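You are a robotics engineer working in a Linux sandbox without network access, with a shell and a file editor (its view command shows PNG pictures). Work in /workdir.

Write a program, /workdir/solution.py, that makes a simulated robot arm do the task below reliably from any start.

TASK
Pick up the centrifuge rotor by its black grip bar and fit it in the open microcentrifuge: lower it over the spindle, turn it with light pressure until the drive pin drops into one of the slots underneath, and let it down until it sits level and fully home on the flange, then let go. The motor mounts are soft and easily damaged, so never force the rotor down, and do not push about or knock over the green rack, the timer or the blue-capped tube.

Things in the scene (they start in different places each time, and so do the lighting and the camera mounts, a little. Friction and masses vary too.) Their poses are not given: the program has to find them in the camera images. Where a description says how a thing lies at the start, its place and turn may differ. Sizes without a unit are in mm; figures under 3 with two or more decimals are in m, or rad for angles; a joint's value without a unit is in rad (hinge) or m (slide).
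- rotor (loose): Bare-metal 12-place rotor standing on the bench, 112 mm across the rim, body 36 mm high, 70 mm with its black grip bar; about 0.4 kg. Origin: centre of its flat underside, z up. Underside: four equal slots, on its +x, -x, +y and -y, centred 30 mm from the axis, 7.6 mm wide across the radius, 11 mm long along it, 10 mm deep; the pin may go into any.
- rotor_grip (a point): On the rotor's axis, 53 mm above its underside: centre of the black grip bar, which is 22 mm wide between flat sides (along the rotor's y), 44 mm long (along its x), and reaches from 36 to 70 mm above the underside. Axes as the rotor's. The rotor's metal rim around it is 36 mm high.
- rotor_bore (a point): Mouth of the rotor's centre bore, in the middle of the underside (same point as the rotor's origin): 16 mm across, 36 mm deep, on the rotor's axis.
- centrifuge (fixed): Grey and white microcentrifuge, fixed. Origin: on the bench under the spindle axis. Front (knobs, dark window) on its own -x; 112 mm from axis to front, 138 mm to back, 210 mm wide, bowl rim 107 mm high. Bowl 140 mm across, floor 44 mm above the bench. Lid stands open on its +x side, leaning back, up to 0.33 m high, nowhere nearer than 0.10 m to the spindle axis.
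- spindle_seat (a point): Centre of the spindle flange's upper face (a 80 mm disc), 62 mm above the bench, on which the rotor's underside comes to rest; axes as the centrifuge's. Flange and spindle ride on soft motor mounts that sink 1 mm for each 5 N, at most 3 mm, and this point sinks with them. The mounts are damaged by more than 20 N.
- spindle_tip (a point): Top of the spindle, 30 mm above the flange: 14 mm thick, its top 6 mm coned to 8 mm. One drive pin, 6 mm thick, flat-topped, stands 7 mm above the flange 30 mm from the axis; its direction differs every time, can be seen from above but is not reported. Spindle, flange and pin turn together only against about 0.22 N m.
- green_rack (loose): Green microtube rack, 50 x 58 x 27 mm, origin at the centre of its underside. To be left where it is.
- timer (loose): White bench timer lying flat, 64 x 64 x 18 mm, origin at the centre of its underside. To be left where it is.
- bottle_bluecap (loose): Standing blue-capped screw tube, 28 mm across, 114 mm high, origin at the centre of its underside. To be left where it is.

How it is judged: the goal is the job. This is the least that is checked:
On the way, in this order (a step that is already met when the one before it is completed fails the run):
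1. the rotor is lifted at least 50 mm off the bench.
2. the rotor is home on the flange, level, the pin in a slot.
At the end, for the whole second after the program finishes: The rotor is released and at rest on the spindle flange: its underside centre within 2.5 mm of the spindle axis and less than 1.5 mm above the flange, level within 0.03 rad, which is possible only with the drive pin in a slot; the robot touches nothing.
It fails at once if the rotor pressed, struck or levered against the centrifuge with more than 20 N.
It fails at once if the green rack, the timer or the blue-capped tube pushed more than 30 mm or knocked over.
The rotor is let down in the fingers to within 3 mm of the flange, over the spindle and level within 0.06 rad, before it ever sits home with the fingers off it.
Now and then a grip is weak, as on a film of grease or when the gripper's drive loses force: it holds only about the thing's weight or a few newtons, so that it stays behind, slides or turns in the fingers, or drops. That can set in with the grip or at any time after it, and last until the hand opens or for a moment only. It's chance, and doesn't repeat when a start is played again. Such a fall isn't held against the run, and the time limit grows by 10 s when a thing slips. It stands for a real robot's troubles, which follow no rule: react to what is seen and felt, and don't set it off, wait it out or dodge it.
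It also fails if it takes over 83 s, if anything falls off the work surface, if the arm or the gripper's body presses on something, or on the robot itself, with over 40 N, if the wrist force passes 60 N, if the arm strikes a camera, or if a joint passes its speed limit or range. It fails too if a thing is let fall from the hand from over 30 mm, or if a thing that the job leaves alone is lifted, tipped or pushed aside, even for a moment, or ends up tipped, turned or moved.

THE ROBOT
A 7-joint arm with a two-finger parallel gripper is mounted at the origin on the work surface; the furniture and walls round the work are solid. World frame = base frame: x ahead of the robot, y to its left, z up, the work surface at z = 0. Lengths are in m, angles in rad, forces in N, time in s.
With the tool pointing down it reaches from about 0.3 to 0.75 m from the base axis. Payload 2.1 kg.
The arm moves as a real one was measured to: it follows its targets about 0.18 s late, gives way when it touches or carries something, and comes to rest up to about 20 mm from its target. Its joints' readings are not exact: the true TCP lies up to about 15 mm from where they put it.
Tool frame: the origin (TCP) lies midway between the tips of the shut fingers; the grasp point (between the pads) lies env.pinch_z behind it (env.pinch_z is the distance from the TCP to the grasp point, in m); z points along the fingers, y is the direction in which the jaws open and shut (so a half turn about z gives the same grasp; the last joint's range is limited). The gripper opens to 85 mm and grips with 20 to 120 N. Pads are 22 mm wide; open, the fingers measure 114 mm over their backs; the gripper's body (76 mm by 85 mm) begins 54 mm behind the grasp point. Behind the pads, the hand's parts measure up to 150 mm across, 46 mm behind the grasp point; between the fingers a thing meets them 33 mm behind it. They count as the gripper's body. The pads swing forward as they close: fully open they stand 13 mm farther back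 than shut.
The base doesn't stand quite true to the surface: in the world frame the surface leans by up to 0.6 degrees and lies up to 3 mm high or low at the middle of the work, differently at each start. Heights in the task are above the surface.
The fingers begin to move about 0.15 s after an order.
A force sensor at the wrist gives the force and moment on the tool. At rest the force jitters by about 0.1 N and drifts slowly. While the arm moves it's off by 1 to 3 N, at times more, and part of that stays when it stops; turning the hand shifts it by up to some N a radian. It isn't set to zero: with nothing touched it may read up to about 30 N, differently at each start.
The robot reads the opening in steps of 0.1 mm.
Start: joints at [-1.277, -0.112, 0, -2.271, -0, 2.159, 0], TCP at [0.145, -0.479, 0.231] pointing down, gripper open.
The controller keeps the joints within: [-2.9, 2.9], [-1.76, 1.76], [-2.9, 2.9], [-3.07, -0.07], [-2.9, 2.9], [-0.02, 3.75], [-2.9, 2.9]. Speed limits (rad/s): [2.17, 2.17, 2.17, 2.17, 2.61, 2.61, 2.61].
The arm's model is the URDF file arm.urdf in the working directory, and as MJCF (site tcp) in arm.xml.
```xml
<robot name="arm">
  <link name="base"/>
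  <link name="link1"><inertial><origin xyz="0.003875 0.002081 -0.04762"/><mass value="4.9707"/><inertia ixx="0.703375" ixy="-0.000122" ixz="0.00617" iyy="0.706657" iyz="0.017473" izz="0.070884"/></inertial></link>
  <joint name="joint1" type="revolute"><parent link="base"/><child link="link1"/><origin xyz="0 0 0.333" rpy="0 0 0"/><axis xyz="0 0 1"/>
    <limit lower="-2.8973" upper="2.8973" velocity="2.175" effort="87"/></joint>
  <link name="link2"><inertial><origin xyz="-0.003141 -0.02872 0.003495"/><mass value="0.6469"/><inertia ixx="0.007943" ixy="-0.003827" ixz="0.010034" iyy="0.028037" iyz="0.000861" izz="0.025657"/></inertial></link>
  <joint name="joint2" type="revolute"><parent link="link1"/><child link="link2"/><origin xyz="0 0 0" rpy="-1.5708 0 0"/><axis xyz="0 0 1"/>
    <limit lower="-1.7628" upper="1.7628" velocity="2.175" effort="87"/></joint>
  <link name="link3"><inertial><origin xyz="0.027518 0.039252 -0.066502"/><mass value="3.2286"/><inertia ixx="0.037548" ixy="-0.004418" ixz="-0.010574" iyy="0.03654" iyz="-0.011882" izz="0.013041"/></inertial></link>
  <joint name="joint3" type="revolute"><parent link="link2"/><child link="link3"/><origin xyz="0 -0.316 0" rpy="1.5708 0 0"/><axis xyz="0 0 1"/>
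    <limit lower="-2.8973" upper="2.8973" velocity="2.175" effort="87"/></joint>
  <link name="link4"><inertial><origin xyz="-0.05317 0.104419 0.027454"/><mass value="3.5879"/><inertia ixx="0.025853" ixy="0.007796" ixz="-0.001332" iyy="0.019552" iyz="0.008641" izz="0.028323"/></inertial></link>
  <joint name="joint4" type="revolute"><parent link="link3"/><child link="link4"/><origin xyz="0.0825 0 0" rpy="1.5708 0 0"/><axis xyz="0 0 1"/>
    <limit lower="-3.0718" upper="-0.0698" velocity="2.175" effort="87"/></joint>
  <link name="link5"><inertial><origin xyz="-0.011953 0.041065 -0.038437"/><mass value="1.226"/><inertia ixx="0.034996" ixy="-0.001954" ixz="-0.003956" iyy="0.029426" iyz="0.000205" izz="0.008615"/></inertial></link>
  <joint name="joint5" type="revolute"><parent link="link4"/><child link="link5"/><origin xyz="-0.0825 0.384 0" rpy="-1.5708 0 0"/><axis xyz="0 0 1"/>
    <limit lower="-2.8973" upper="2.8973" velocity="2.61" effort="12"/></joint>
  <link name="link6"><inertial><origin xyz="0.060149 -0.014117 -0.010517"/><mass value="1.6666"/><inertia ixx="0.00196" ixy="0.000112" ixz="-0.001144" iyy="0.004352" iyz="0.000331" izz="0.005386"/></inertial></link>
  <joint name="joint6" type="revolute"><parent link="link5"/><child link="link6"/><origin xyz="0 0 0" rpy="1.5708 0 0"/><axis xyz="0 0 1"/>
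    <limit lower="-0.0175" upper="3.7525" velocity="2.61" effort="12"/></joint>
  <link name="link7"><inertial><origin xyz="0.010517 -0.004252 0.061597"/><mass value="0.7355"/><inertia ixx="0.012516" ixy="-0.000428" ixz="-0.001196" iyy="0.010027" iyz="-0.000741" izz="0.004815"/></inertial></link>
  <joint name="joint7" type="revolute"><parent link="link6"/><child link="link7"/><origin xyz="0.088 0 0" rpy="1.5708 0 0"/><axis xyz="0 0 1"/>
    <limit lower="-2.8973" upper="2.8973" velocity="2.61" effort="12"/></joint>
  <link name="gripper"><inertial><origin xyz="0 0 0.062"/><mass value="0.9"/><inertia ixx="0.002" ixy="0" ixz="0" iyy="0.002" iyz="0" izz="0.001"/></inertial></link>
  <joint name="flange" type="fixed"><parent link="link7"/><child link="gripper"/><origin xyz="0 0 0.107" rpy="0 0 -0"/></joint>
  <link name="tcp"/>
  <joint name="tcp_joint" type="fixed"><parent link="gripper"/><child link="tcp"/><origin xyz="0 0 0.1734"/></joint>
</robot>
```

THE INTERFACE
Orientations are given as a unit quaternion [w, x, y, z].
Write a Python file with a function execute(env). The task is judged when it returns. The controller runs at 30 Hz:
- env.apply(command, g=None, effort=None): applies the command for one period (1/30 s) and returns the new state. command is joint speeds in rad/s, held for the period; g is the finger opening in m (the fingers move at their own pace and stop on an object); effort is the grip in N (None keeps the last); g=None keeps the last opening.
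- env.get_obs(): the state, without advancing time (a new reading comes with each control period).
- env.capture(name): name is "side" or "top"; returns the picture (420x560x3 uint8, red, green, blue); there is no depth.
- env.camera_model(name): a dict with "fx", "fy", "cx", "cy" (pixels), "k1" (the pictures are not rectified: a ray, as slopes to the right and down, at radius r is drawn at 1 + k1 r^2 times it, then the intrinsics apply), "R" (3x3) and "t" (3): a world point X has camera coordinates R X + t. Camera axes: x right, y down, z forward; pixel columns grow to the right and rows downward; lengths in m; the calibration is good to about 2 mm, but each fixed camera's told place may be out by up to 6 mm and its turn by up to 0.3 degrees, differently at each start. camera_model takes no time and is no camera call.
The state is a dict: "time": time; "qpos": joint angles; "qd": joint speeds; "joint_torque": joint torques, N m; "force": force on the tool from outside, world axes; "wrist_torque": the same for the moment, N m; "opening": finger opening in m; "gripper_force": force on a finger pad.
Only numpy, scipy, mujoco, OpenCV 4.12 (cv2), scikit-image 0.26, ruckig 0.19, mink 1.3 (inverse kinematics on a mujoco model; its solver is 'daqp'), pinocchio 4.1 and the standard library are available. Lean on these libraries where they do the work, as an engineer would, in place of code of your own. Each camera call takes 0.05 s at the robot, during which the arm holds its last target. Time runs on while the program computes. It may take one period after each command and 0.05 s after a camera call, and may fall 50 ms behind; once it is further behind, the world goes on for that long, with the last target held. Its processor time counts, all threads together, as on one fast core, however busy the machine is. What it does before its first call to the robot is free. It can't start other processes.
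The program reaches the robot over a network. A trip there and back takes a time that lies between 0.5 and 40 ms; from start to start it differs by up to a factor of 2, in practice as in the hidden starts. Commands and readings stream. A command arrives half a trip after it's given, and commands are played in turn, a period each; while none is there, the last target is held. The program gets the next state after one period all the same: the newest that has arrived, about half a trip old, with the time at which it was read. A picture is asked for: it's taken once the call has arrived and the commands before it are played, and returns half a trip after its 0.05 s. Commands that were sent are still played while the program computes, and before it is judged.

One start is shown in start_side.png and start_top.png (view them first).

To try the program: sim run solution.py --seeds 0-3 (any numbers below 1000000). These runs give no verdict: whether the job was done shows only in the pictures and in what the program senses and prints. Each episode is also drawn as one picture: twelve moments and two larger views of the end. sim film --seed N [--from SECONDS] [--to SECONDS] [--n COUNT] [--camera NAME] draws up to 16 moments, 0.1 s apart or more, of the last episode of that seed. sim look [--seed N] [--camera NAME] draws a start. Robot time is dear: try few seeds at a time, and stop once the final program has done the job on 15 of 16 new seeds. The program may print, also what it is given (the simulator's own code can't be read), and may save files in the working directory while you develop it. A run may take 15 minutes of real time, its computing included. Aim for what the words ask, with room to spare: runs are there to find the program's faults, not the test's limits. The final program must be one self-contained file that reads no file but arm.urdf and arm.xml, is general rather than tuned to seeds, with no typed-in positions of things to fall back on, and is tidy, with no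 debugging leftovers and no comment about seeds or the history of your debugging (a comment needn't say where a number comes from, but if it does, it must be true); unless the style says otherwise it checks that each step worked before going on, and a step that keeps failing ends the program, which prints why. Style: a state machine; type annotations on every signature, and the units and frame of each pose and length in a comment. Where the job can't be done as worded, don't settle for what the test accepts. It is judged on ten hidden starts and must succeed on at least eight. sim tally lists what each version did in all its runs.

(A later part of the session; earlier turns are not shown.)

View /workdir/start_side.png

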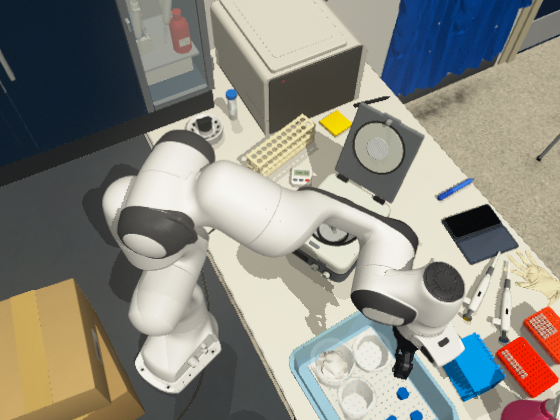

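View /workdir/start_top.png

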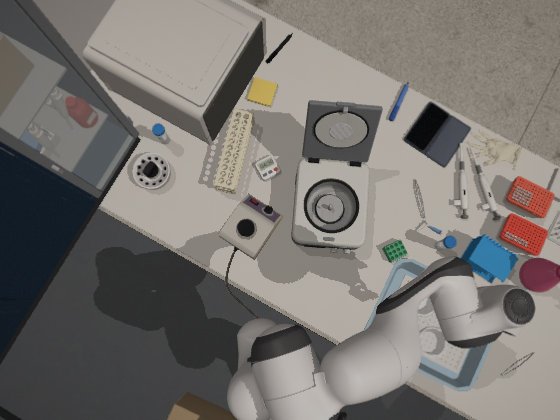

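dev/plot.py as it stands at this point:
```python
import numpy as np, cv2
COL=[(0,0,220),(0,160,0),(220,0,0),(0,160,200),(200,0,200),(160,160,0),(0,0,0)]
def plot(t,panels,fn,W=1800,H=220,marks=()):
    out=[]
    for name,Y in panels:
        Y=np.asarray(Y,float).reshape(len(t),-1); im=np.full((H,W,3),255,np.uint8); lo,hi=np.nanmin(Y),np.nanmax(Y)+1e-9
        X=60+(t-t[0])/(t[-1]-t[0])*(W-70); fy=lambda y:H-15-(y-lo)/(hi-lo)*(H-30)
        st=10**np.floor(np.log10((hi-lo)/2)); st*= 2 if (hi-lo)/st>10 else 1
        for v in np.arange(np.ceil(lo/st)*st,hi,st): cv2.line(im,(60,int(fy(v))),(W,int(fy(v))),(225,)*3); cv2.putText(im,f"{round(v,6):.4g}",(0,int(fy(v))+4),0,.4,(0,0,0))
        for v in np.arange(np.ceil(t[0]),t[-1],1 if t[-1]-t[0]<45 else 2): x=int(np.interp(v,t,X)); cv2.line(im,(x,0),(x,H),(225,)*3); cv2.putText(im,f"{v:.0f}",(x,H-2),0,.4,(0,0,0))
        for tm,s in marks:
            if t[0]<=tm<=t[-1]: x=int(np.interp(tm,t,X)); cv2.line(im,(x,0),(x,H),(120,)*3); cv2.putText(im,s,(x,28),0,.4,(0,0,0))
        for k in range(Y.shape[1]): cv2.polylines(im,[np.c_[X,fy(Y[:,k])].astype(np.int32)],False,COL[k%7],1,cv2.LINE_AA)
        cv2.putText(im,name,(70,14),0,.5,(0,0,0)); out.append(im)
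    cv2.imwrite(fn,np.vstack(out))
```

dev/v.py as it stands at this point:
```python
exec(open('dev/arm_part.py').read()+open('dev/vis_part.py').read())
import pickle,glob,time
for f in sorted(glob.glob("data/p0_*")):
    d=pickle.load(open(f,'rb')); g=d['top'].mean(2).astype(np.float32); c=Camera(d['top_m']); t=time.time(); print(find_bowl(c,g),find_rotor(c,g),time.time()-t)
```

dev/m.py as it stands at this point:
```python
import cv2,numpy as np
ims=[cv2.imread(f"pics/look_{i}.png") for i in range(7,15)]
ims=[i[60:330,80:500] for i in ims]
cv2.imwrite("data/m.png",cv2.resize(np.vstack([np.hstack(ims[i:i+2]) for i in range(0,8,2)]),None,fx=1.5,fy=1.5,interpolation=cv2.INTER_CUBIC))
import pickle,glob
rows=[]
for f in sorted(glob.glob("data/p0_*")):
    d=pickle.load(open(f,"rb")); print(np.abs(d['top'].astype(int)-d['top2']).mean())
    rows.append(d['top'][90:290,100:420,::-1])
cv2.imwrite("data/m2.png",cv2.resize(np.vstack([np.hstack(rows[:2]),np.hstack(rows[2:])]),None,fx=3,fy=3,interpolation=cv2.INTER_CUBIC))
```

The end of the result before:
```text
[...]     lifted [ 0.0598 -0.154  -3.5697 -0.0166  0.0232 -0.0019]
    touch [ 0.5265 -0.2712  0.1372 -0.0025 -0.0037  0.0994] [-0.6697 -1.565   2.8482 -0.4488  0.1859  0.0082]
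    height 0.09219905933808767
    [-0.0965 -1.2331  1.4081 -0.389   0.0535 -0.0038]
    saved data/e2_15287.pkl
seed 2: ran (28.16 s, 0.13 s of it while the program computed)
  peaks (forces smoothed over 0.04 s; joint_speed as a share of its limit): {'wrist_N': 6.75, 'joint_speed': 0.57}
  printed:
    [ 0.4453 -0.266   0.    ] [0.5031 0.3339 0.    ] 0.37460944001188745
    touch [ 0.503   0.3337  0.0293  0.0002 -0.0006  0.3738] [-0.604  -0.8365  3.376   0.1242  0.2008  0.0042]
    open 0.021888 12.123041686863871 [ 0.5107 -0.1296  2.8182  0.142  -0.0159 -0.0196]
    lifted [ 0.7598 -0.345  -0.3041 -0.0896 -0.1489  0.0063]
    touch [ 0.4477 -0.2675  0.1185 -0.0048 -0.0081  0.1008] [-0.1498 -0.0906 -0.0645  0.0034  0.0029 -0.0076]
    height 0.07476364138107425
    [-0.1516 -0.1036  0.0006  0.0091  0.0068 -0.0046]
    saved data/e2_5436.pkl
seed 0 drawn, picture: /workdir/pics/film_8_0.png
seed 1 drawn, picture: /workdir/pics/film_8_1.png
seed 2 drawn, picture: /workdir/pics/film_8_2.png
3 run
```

```bash
cd /workdir; cat > dev/lib.py <<'E'
exec(open('dev/arm_part.py').read()+open('dev/vis_part.py').read())
import pickle,glob,time,sys; sys.path.insert(0,'dev')
from plot import plot
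np.set_printoptions(precision=4,suppress=True,linewidth=160)
A=Arm()
def pose(o): A.obs=o; return A.measure()
def crop(im,u,n=40,s=5):
    c=cv2.getRectSubPix(im,(2*n,2*n),(int(u[0])+.5,int(u[1])+.5))[...,::-1]; return cv2.resize(c,None,fx=s,fy=s,interpolation=cv2.INTER_CUBIC)
def logplot(d,fn,t0=0,t1=999):
    L=[l for l in d['log'] if t0<=l['time']<=t1]; g=lambda k:np.array([l[k] for l in L]); t=g('time'); x=np.array([pose(l) for l in L]); r=g('ref'); e=x-np.vstack([r[:1],r[:1],r[:-2]])
    plot(t,[('z',np.c_[x[:,2],r[:,2]]*1e3),('xy',(x[:,:2]-x[-1,:2])*1e3),('err',np.clip(e[:,:3]*1e3,-8,8)),('yaw',x[:,5]),('tilt',x[:,3:5]),('F',g('force')-g('force')[0]),('T',g('wrist_torque')-g('wrist_torque')[0]),('open,gf',np.c_[g('opening')*1e3,g('gripper_force')])],fn,H=190,marks=d['marks'])
E
cat > dev/v.py <<'E'
exec(open('dev/lib.py').read())
rows=[]
for k in (7982,15287,5436):
    d=pickle.load(open(f'data/e2_{k}.pkl','rb')); c=Camera(d['side_m']); r=[]
    for p in d['pics']:
        if p['cam']=='side' and p['tag'] in('b-90','b-0.8','b0.1','touch'): r.append(crop(p['im'],c.project(d['b']+[0,0,.135]),40,6))
    rows.append(np.hstack(r))
    if k==7982: logplot(d,'data/m2.png')
cv2.imwrite('data/m.png',np.vstack(rows))
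E
python3 dev/v.py
```

View /workdir/data/m.png

View /workdir/data/m2.png

View /workdir/pics/film_8_0.png

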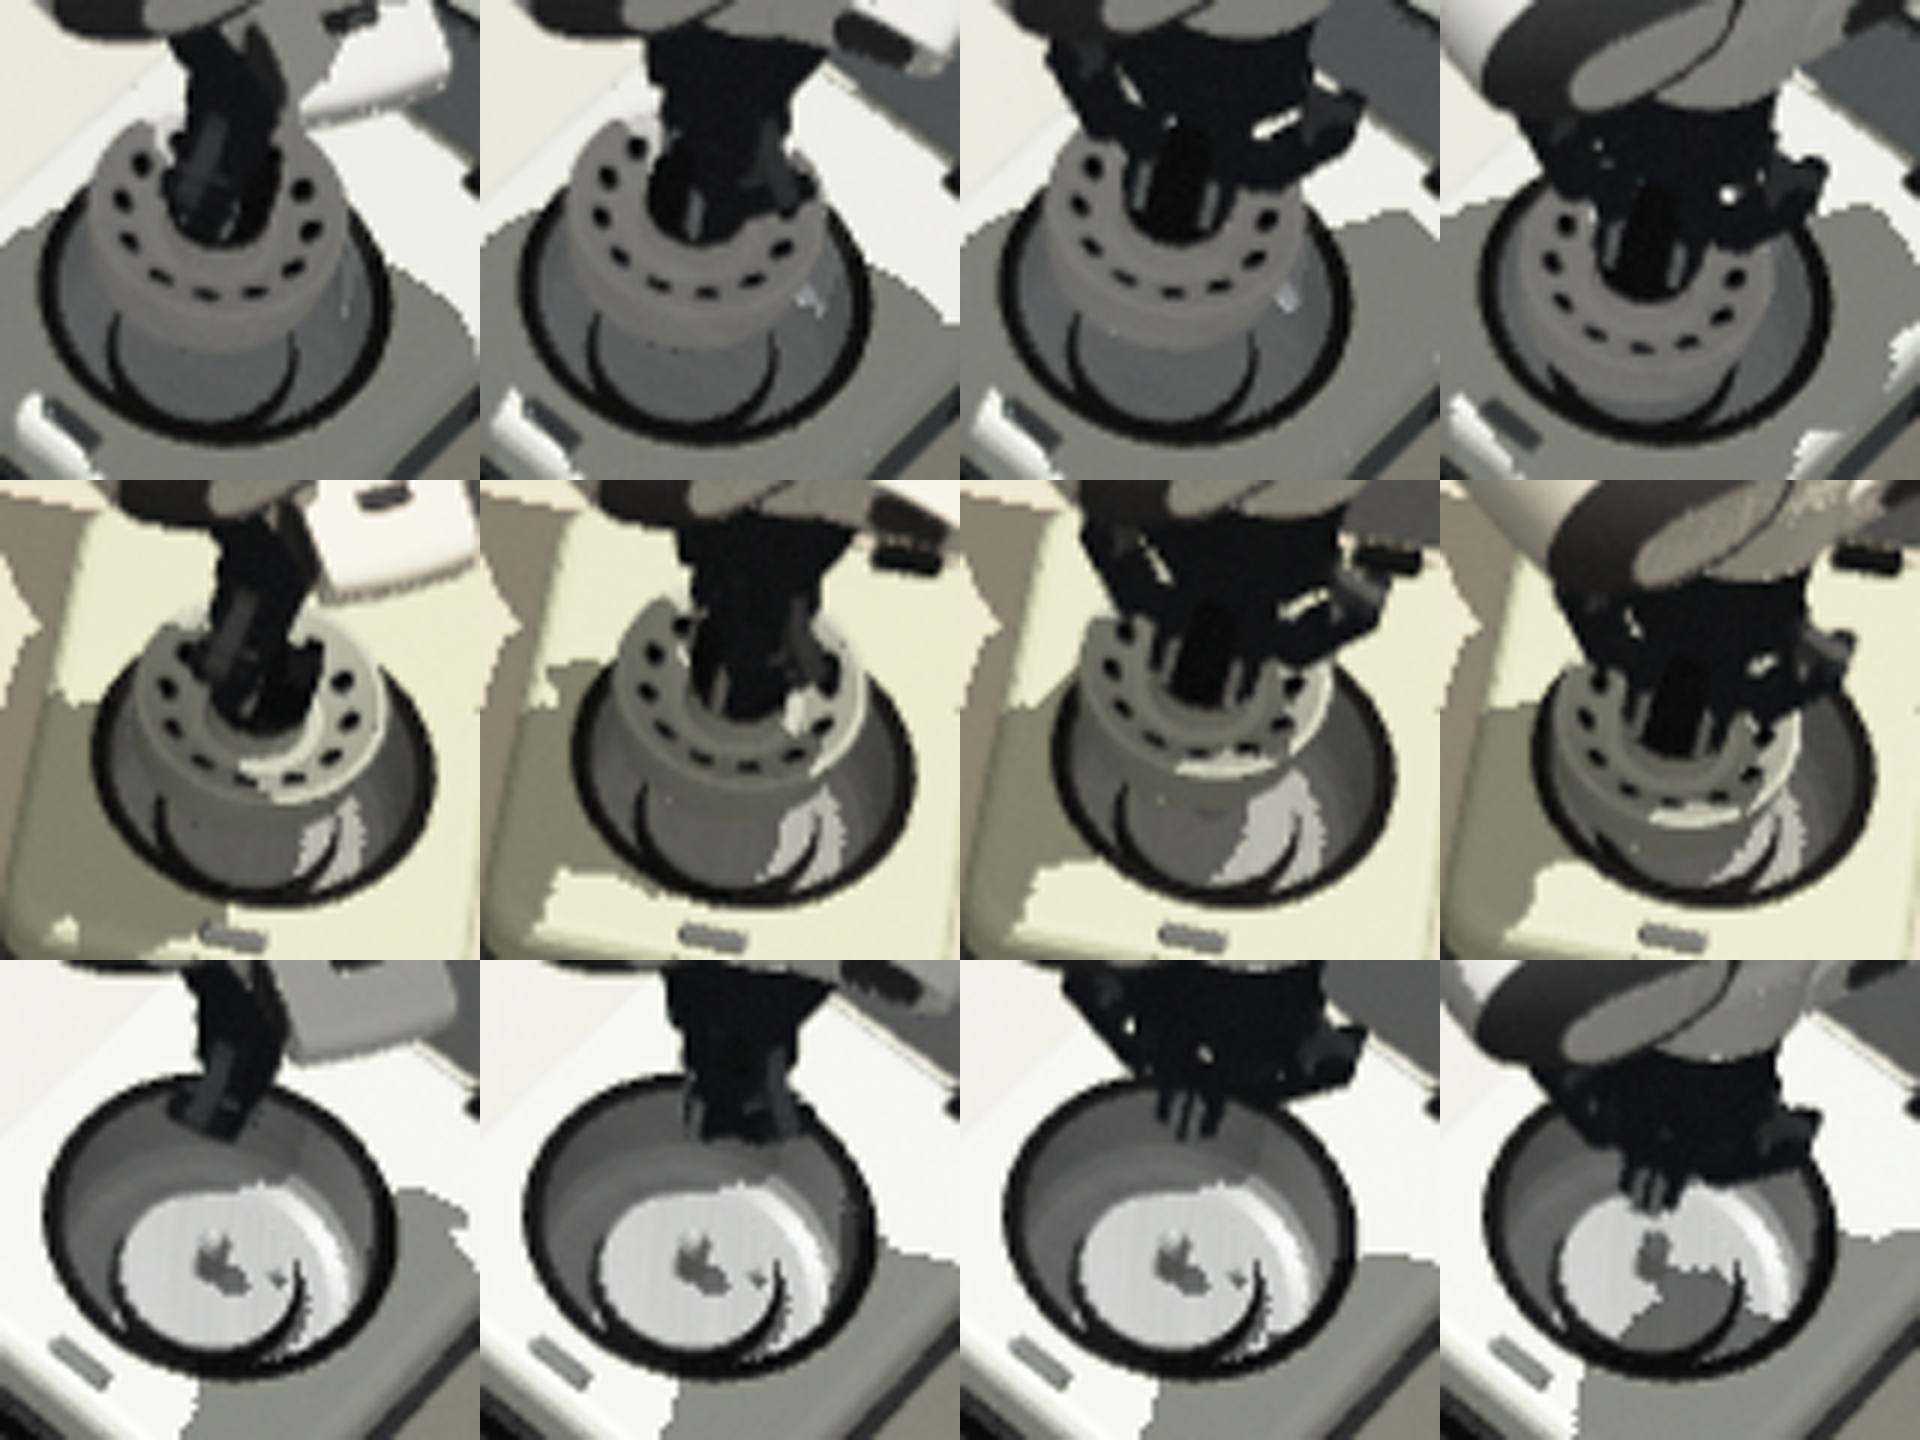

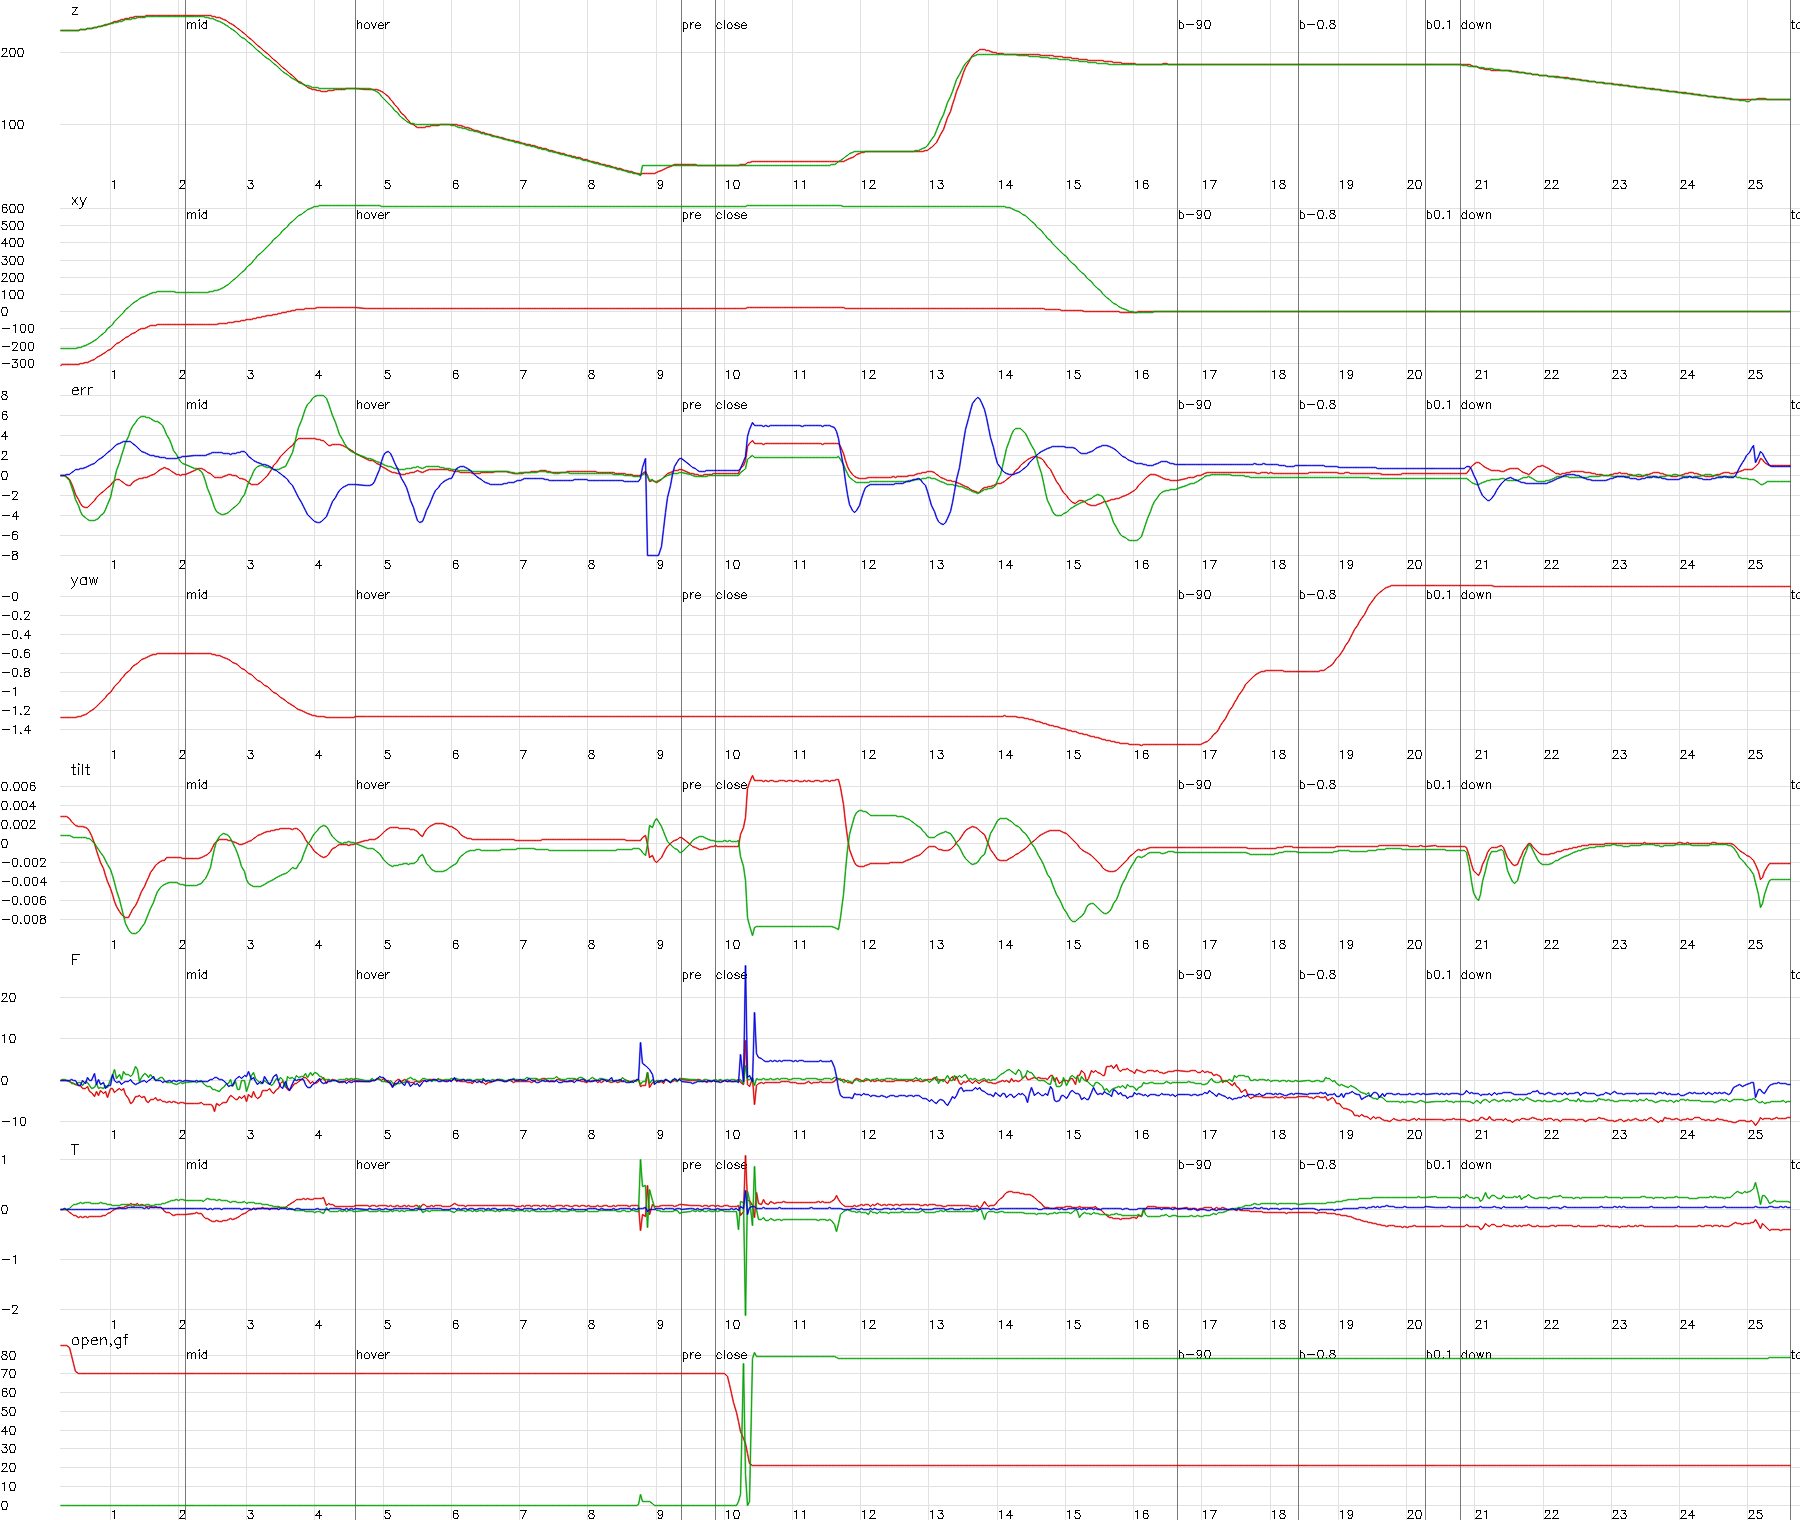

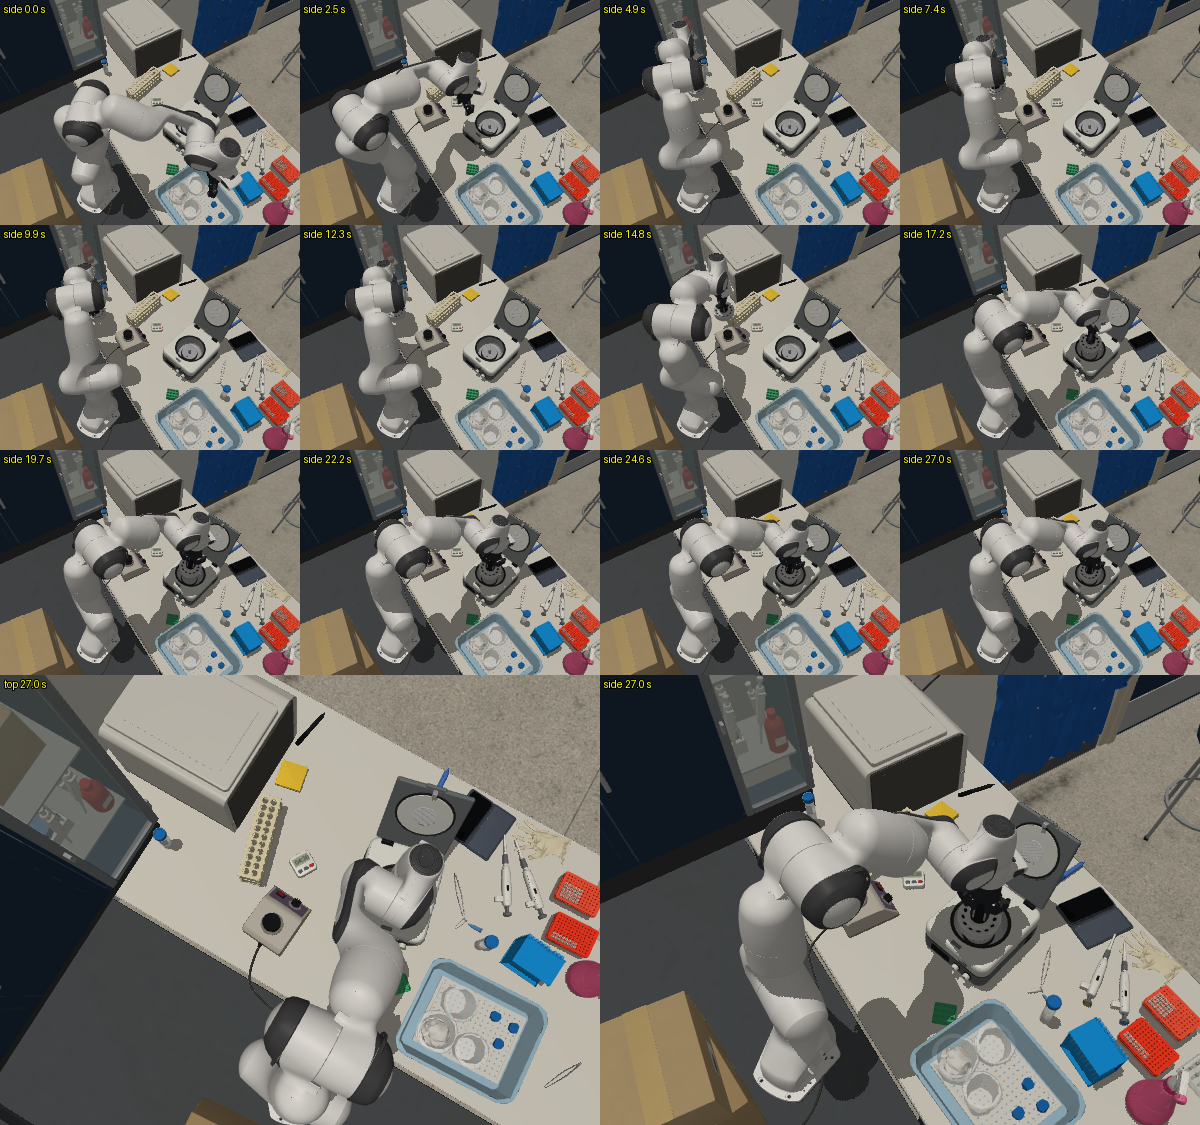

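```bash
cd /workdir; cat >> dev/vis_part.py <<'E'
from scipy.optimize import least_squares
HOLES=circle(.0403,.032,12,np.pi/12); GAPS=circle(.0403,.032,12)
def fit_ring(cam,grey,p):
    for _ in range(2):
        rays=circle(1,0,72); radii=np.arange(.070,.0861,.0005)
        prof=cam.sample(grey,p+[0,0,.107]+rays[:,None]*radii[:,None]); pts=[]
        for ray,v in zip(rays,prof):
            i=np.argmin(v[:16]); deck=v[-6:].mean()
            if v[i]<.5*deck and np.ptp(v[-6:])<.15*deck:
                half=(v[i]+deck)/2; j=i+np.argmax(v[i:]>half); pts.append(ray[:2]*np.interp(half,v[j-1:j+1],radii[j-1:j+1]))
        pts=np.array(pts); r=least_squares(lambda c:np.linalg.norm(pts-c[:2],axis=1)-c[2],[0,0,.077],loss='soft_l1',f_scale=3e-4); p=p+np.r_[r.x[:2],0]
    return p,r.x[2],len(pts),np.std(r.fun)
def see_holes(cam,grey,R,p,reach=.035):
    dark=darkness(grey); s=np.arange(-reach,reach,.0015); shifts=np.stack(np.meshgrid(s,s,[0.]),-1).reshape(-1,1,3)
    score=(cam.sample(dark,HOLES@R.T+p+shifts)-cam.sample(dark,GAPS@R.T+p+shifts)).clip(-.1,.3).sum(1)
    p=p+shifts[np.argmax(score),0]; out={}
    v,u=np.mgrid[-4:5,-4:5]; rad=np.hypot(u,v)
    for i,px in enumerate(cam.project(HOLES@R.T+p)):
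        for _ in range(3):
            patch=cv2.getRectSubPix(grey,(9,9),tuple(px)); rim=patch[(rad>2.8)&(rad<3.7)]; level=np.percentile(rim,30)
            w=np.clip(.85-patch/(level+1),0,None)*(rad<2.9)
            if w.sum()<1: break
            px=px+[(w*u).sum()/w.sum(),(w*v).sum()/w.sum()]
        else:
            if rim.min()>.6*level and w.max()>.3: out[i]=px
    return out,score.max()
E
cat > dev/v.py <<'E'
exec(open('dev/lib.py').read())
G=lambda p:p['im'].mean(2).astype(np.float32)
rows=[];caps=[]
for k in (7982,15287,5436):
    d=pickle.load(open(f'data/e2_{k}.pkl','rb')); c=Camera(d['side_m']); ct=Camera(d['top_m']); r=[]
    P_={(p['cam'],p['tag']):p for p in d['pics']}
    bs,v=find_bowl(c,G(P_['side','hover'])); print('side',bs,v,fit_ring(c,G(P_['side','hover']),bs),'top',d['b'],fit_ring(ct,G(P_['top','']),d['b'])); bs=fit_ring(c,G(P_['side','hover']),bs)[0]
    for tg in('hover','pre','mid','b0.1'):
        p=P_['top',tg]; x=pose(p['obs']); im=crop(p['im'],ct.project(x[:3]+[0,0,.36]),40,6); u=ct.project(x[:3]+[0,0,.36]); u0=u.astype(int)+.5
        for h in(.34,.36,.38): cv2.circle(im,tuple(((ct.project(x[:3]+[0,0,h])-u0)*6+240).astype(int)),3,(0,0,255),-1)
        caps.append(im)
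    if k==5436: logplot(d,'data/m2.png',8,18); continue
    views=[]
    for tg in('b-90','b-0.8','b0.1','touch'):
        p=P_['side',tg]; x=pose(p['obs']); R=tool_rotation(x)@np.diag([1,-1,-1]); o=x[:3]-R[:,2]*d['zg']
        h,s=see_holes(c,G(p),R,o); views.append((R,o,h))
        f=least_squares(lambda v:(c.project(HOLES[list(h)]@R.T+o+np.r_[v,0])-np.array(list(h.values()))).ravel(),[0,0]); print(tg,len(h),s,f.x*1e3,np.std(f.fun),'vs bowl',(o+np.r_[f.x,0]-bs)*1e3)
        u=c.project(d['b']+[0,0,.135]); im=crop(p['im'],u,40,6); u0=u.astype(int)+.5
        for px in h.values(): cv2.circle(im,tuple(((px-u0)*6+239.5).astype(int)),2,(0,0,255),-1)
        r.append(im)
    def res(v): return np.concatenate([(c.project((Rotation.from_rotvec([0,v[4],v[5]]).apply(HOLES[list(h)]*[1+v[6],1+v[6],1])+np.r_[v[2:4],0])@R.T+o+np.r_[v[:2],0])-np.array(list(h.values()))).ravel() for R,o,h in views])
    f=least_squares(res,np.zeros(7),loss='soft_l1',f_scale=.2); print('all',f.x*1e3,np.std(f.fun),np.sqrt(np.diag(np.linalg.inv(f.jac.T@f.jac)))*np.std(f.fun)*1e3)
    rows.append(np.hstack(r))
cv2.imwrite('data/m.png',np.vstack(rows+[np.hstack(caps[:4]),np.hstack(caps[4:8])]))
E
python3 dev/v.py
```

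View /workdir/data/m.png

View /workdir/data/m2.png

```text
side [ 0.4433 -0.2583  0.    ] 0.5930660963058472 (array([ 0.4433, -0.2582,  0.    ]), np.float64(0.07823159402705543), 72, np.float64(0.00028356080308622933)) top [ 0.4538 -0.2615  0.    ] (array([ 0.4547, -0.2617,  0.    ]), np.float64(0.07873573213762952), 72, np.float64(0.00023796872246915213))
b-90 10 3.3142767 [-11.8088   9.0692] 0.4006602993455152 vs bowl [ -1.5892   4.5807 136.0768]
b-0.8 8 2.792588 [-11.1185   9.4133] 0.25568799789568863 vs bowl [ -0.3076   5.8029 135.9078]
b0.1 8 2.4915526 [-10.8503   9.9417] 0.19573175600981735 vs bowl [ -0.1314   6.2626 135.6333]
touch 8 2.468706 [-11.2115  10.0846] 0.1745473411484766 vs bowl [ 0.5101  6.0469 87.1915]
all [-11.9376   9.8186  -0.1268   0.4141  22.4427  22.1486  -2.8171] 0.2162364141432076 [ 0.1935  0.2058  0.4501  0.1891 10.311   4.1449  3.1143]
side [ 0.529  -0.2842  0.    ] 0.5473244190216064 (array([ 0.529 , -0.2845,  0.    ]), np.float64(0.07814869601300785), 72, np.float64(0.00032800563190522663)) top [ 0.5259 -0.2696  0.    ] (array([ 0.5264, -0.2703,  0.    ]), np.float64(0.07827197883371172), 72, np.float64(0.00029027192541981726))
b-90 8 3.244465 [-8.4473 -9.2682] 0.19548097414794674 vs bowl [-11.856    5.6932 135.4342]
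b-0.8 6 2.607909 [-1.2851 -6.5675] 0.15324174022368403 vs bowl [ -4.6934   8.3876 135.4329]
b0.1 6 2.3934228 [1.9549 2.2638] 0.23876060251138134 vs bowl [ -1.458   17.2071 135.1251]
touch 6 2.1844509 [1.8821 2.1319] 0.26194400778212845 vs bowl [-0.2138 15.252  92.3414]
all [-8.8049  1.3666 10.3455  0.1937  5.2149 19.0307 -7.1785] 0.17323933920486553 [ 0.1966  0.2162  0.4667  0.188  10.757   4.6078  3.0909]
side [ 0.4461 -0.2596  0.    ] 0.6005274653434753 (array([ 0.446 , -0.2594,  0.    ]), np.float64(0.07860917609690311), 72, np.float64(0.0004202816906139653)) top [ 0.4453 -0.266   0.    ] (array([ 0.4457, -0.2659,  0.    ]), np.float64(0.07861538893828889), 72, np.float64(0.00028058474929838615))
```

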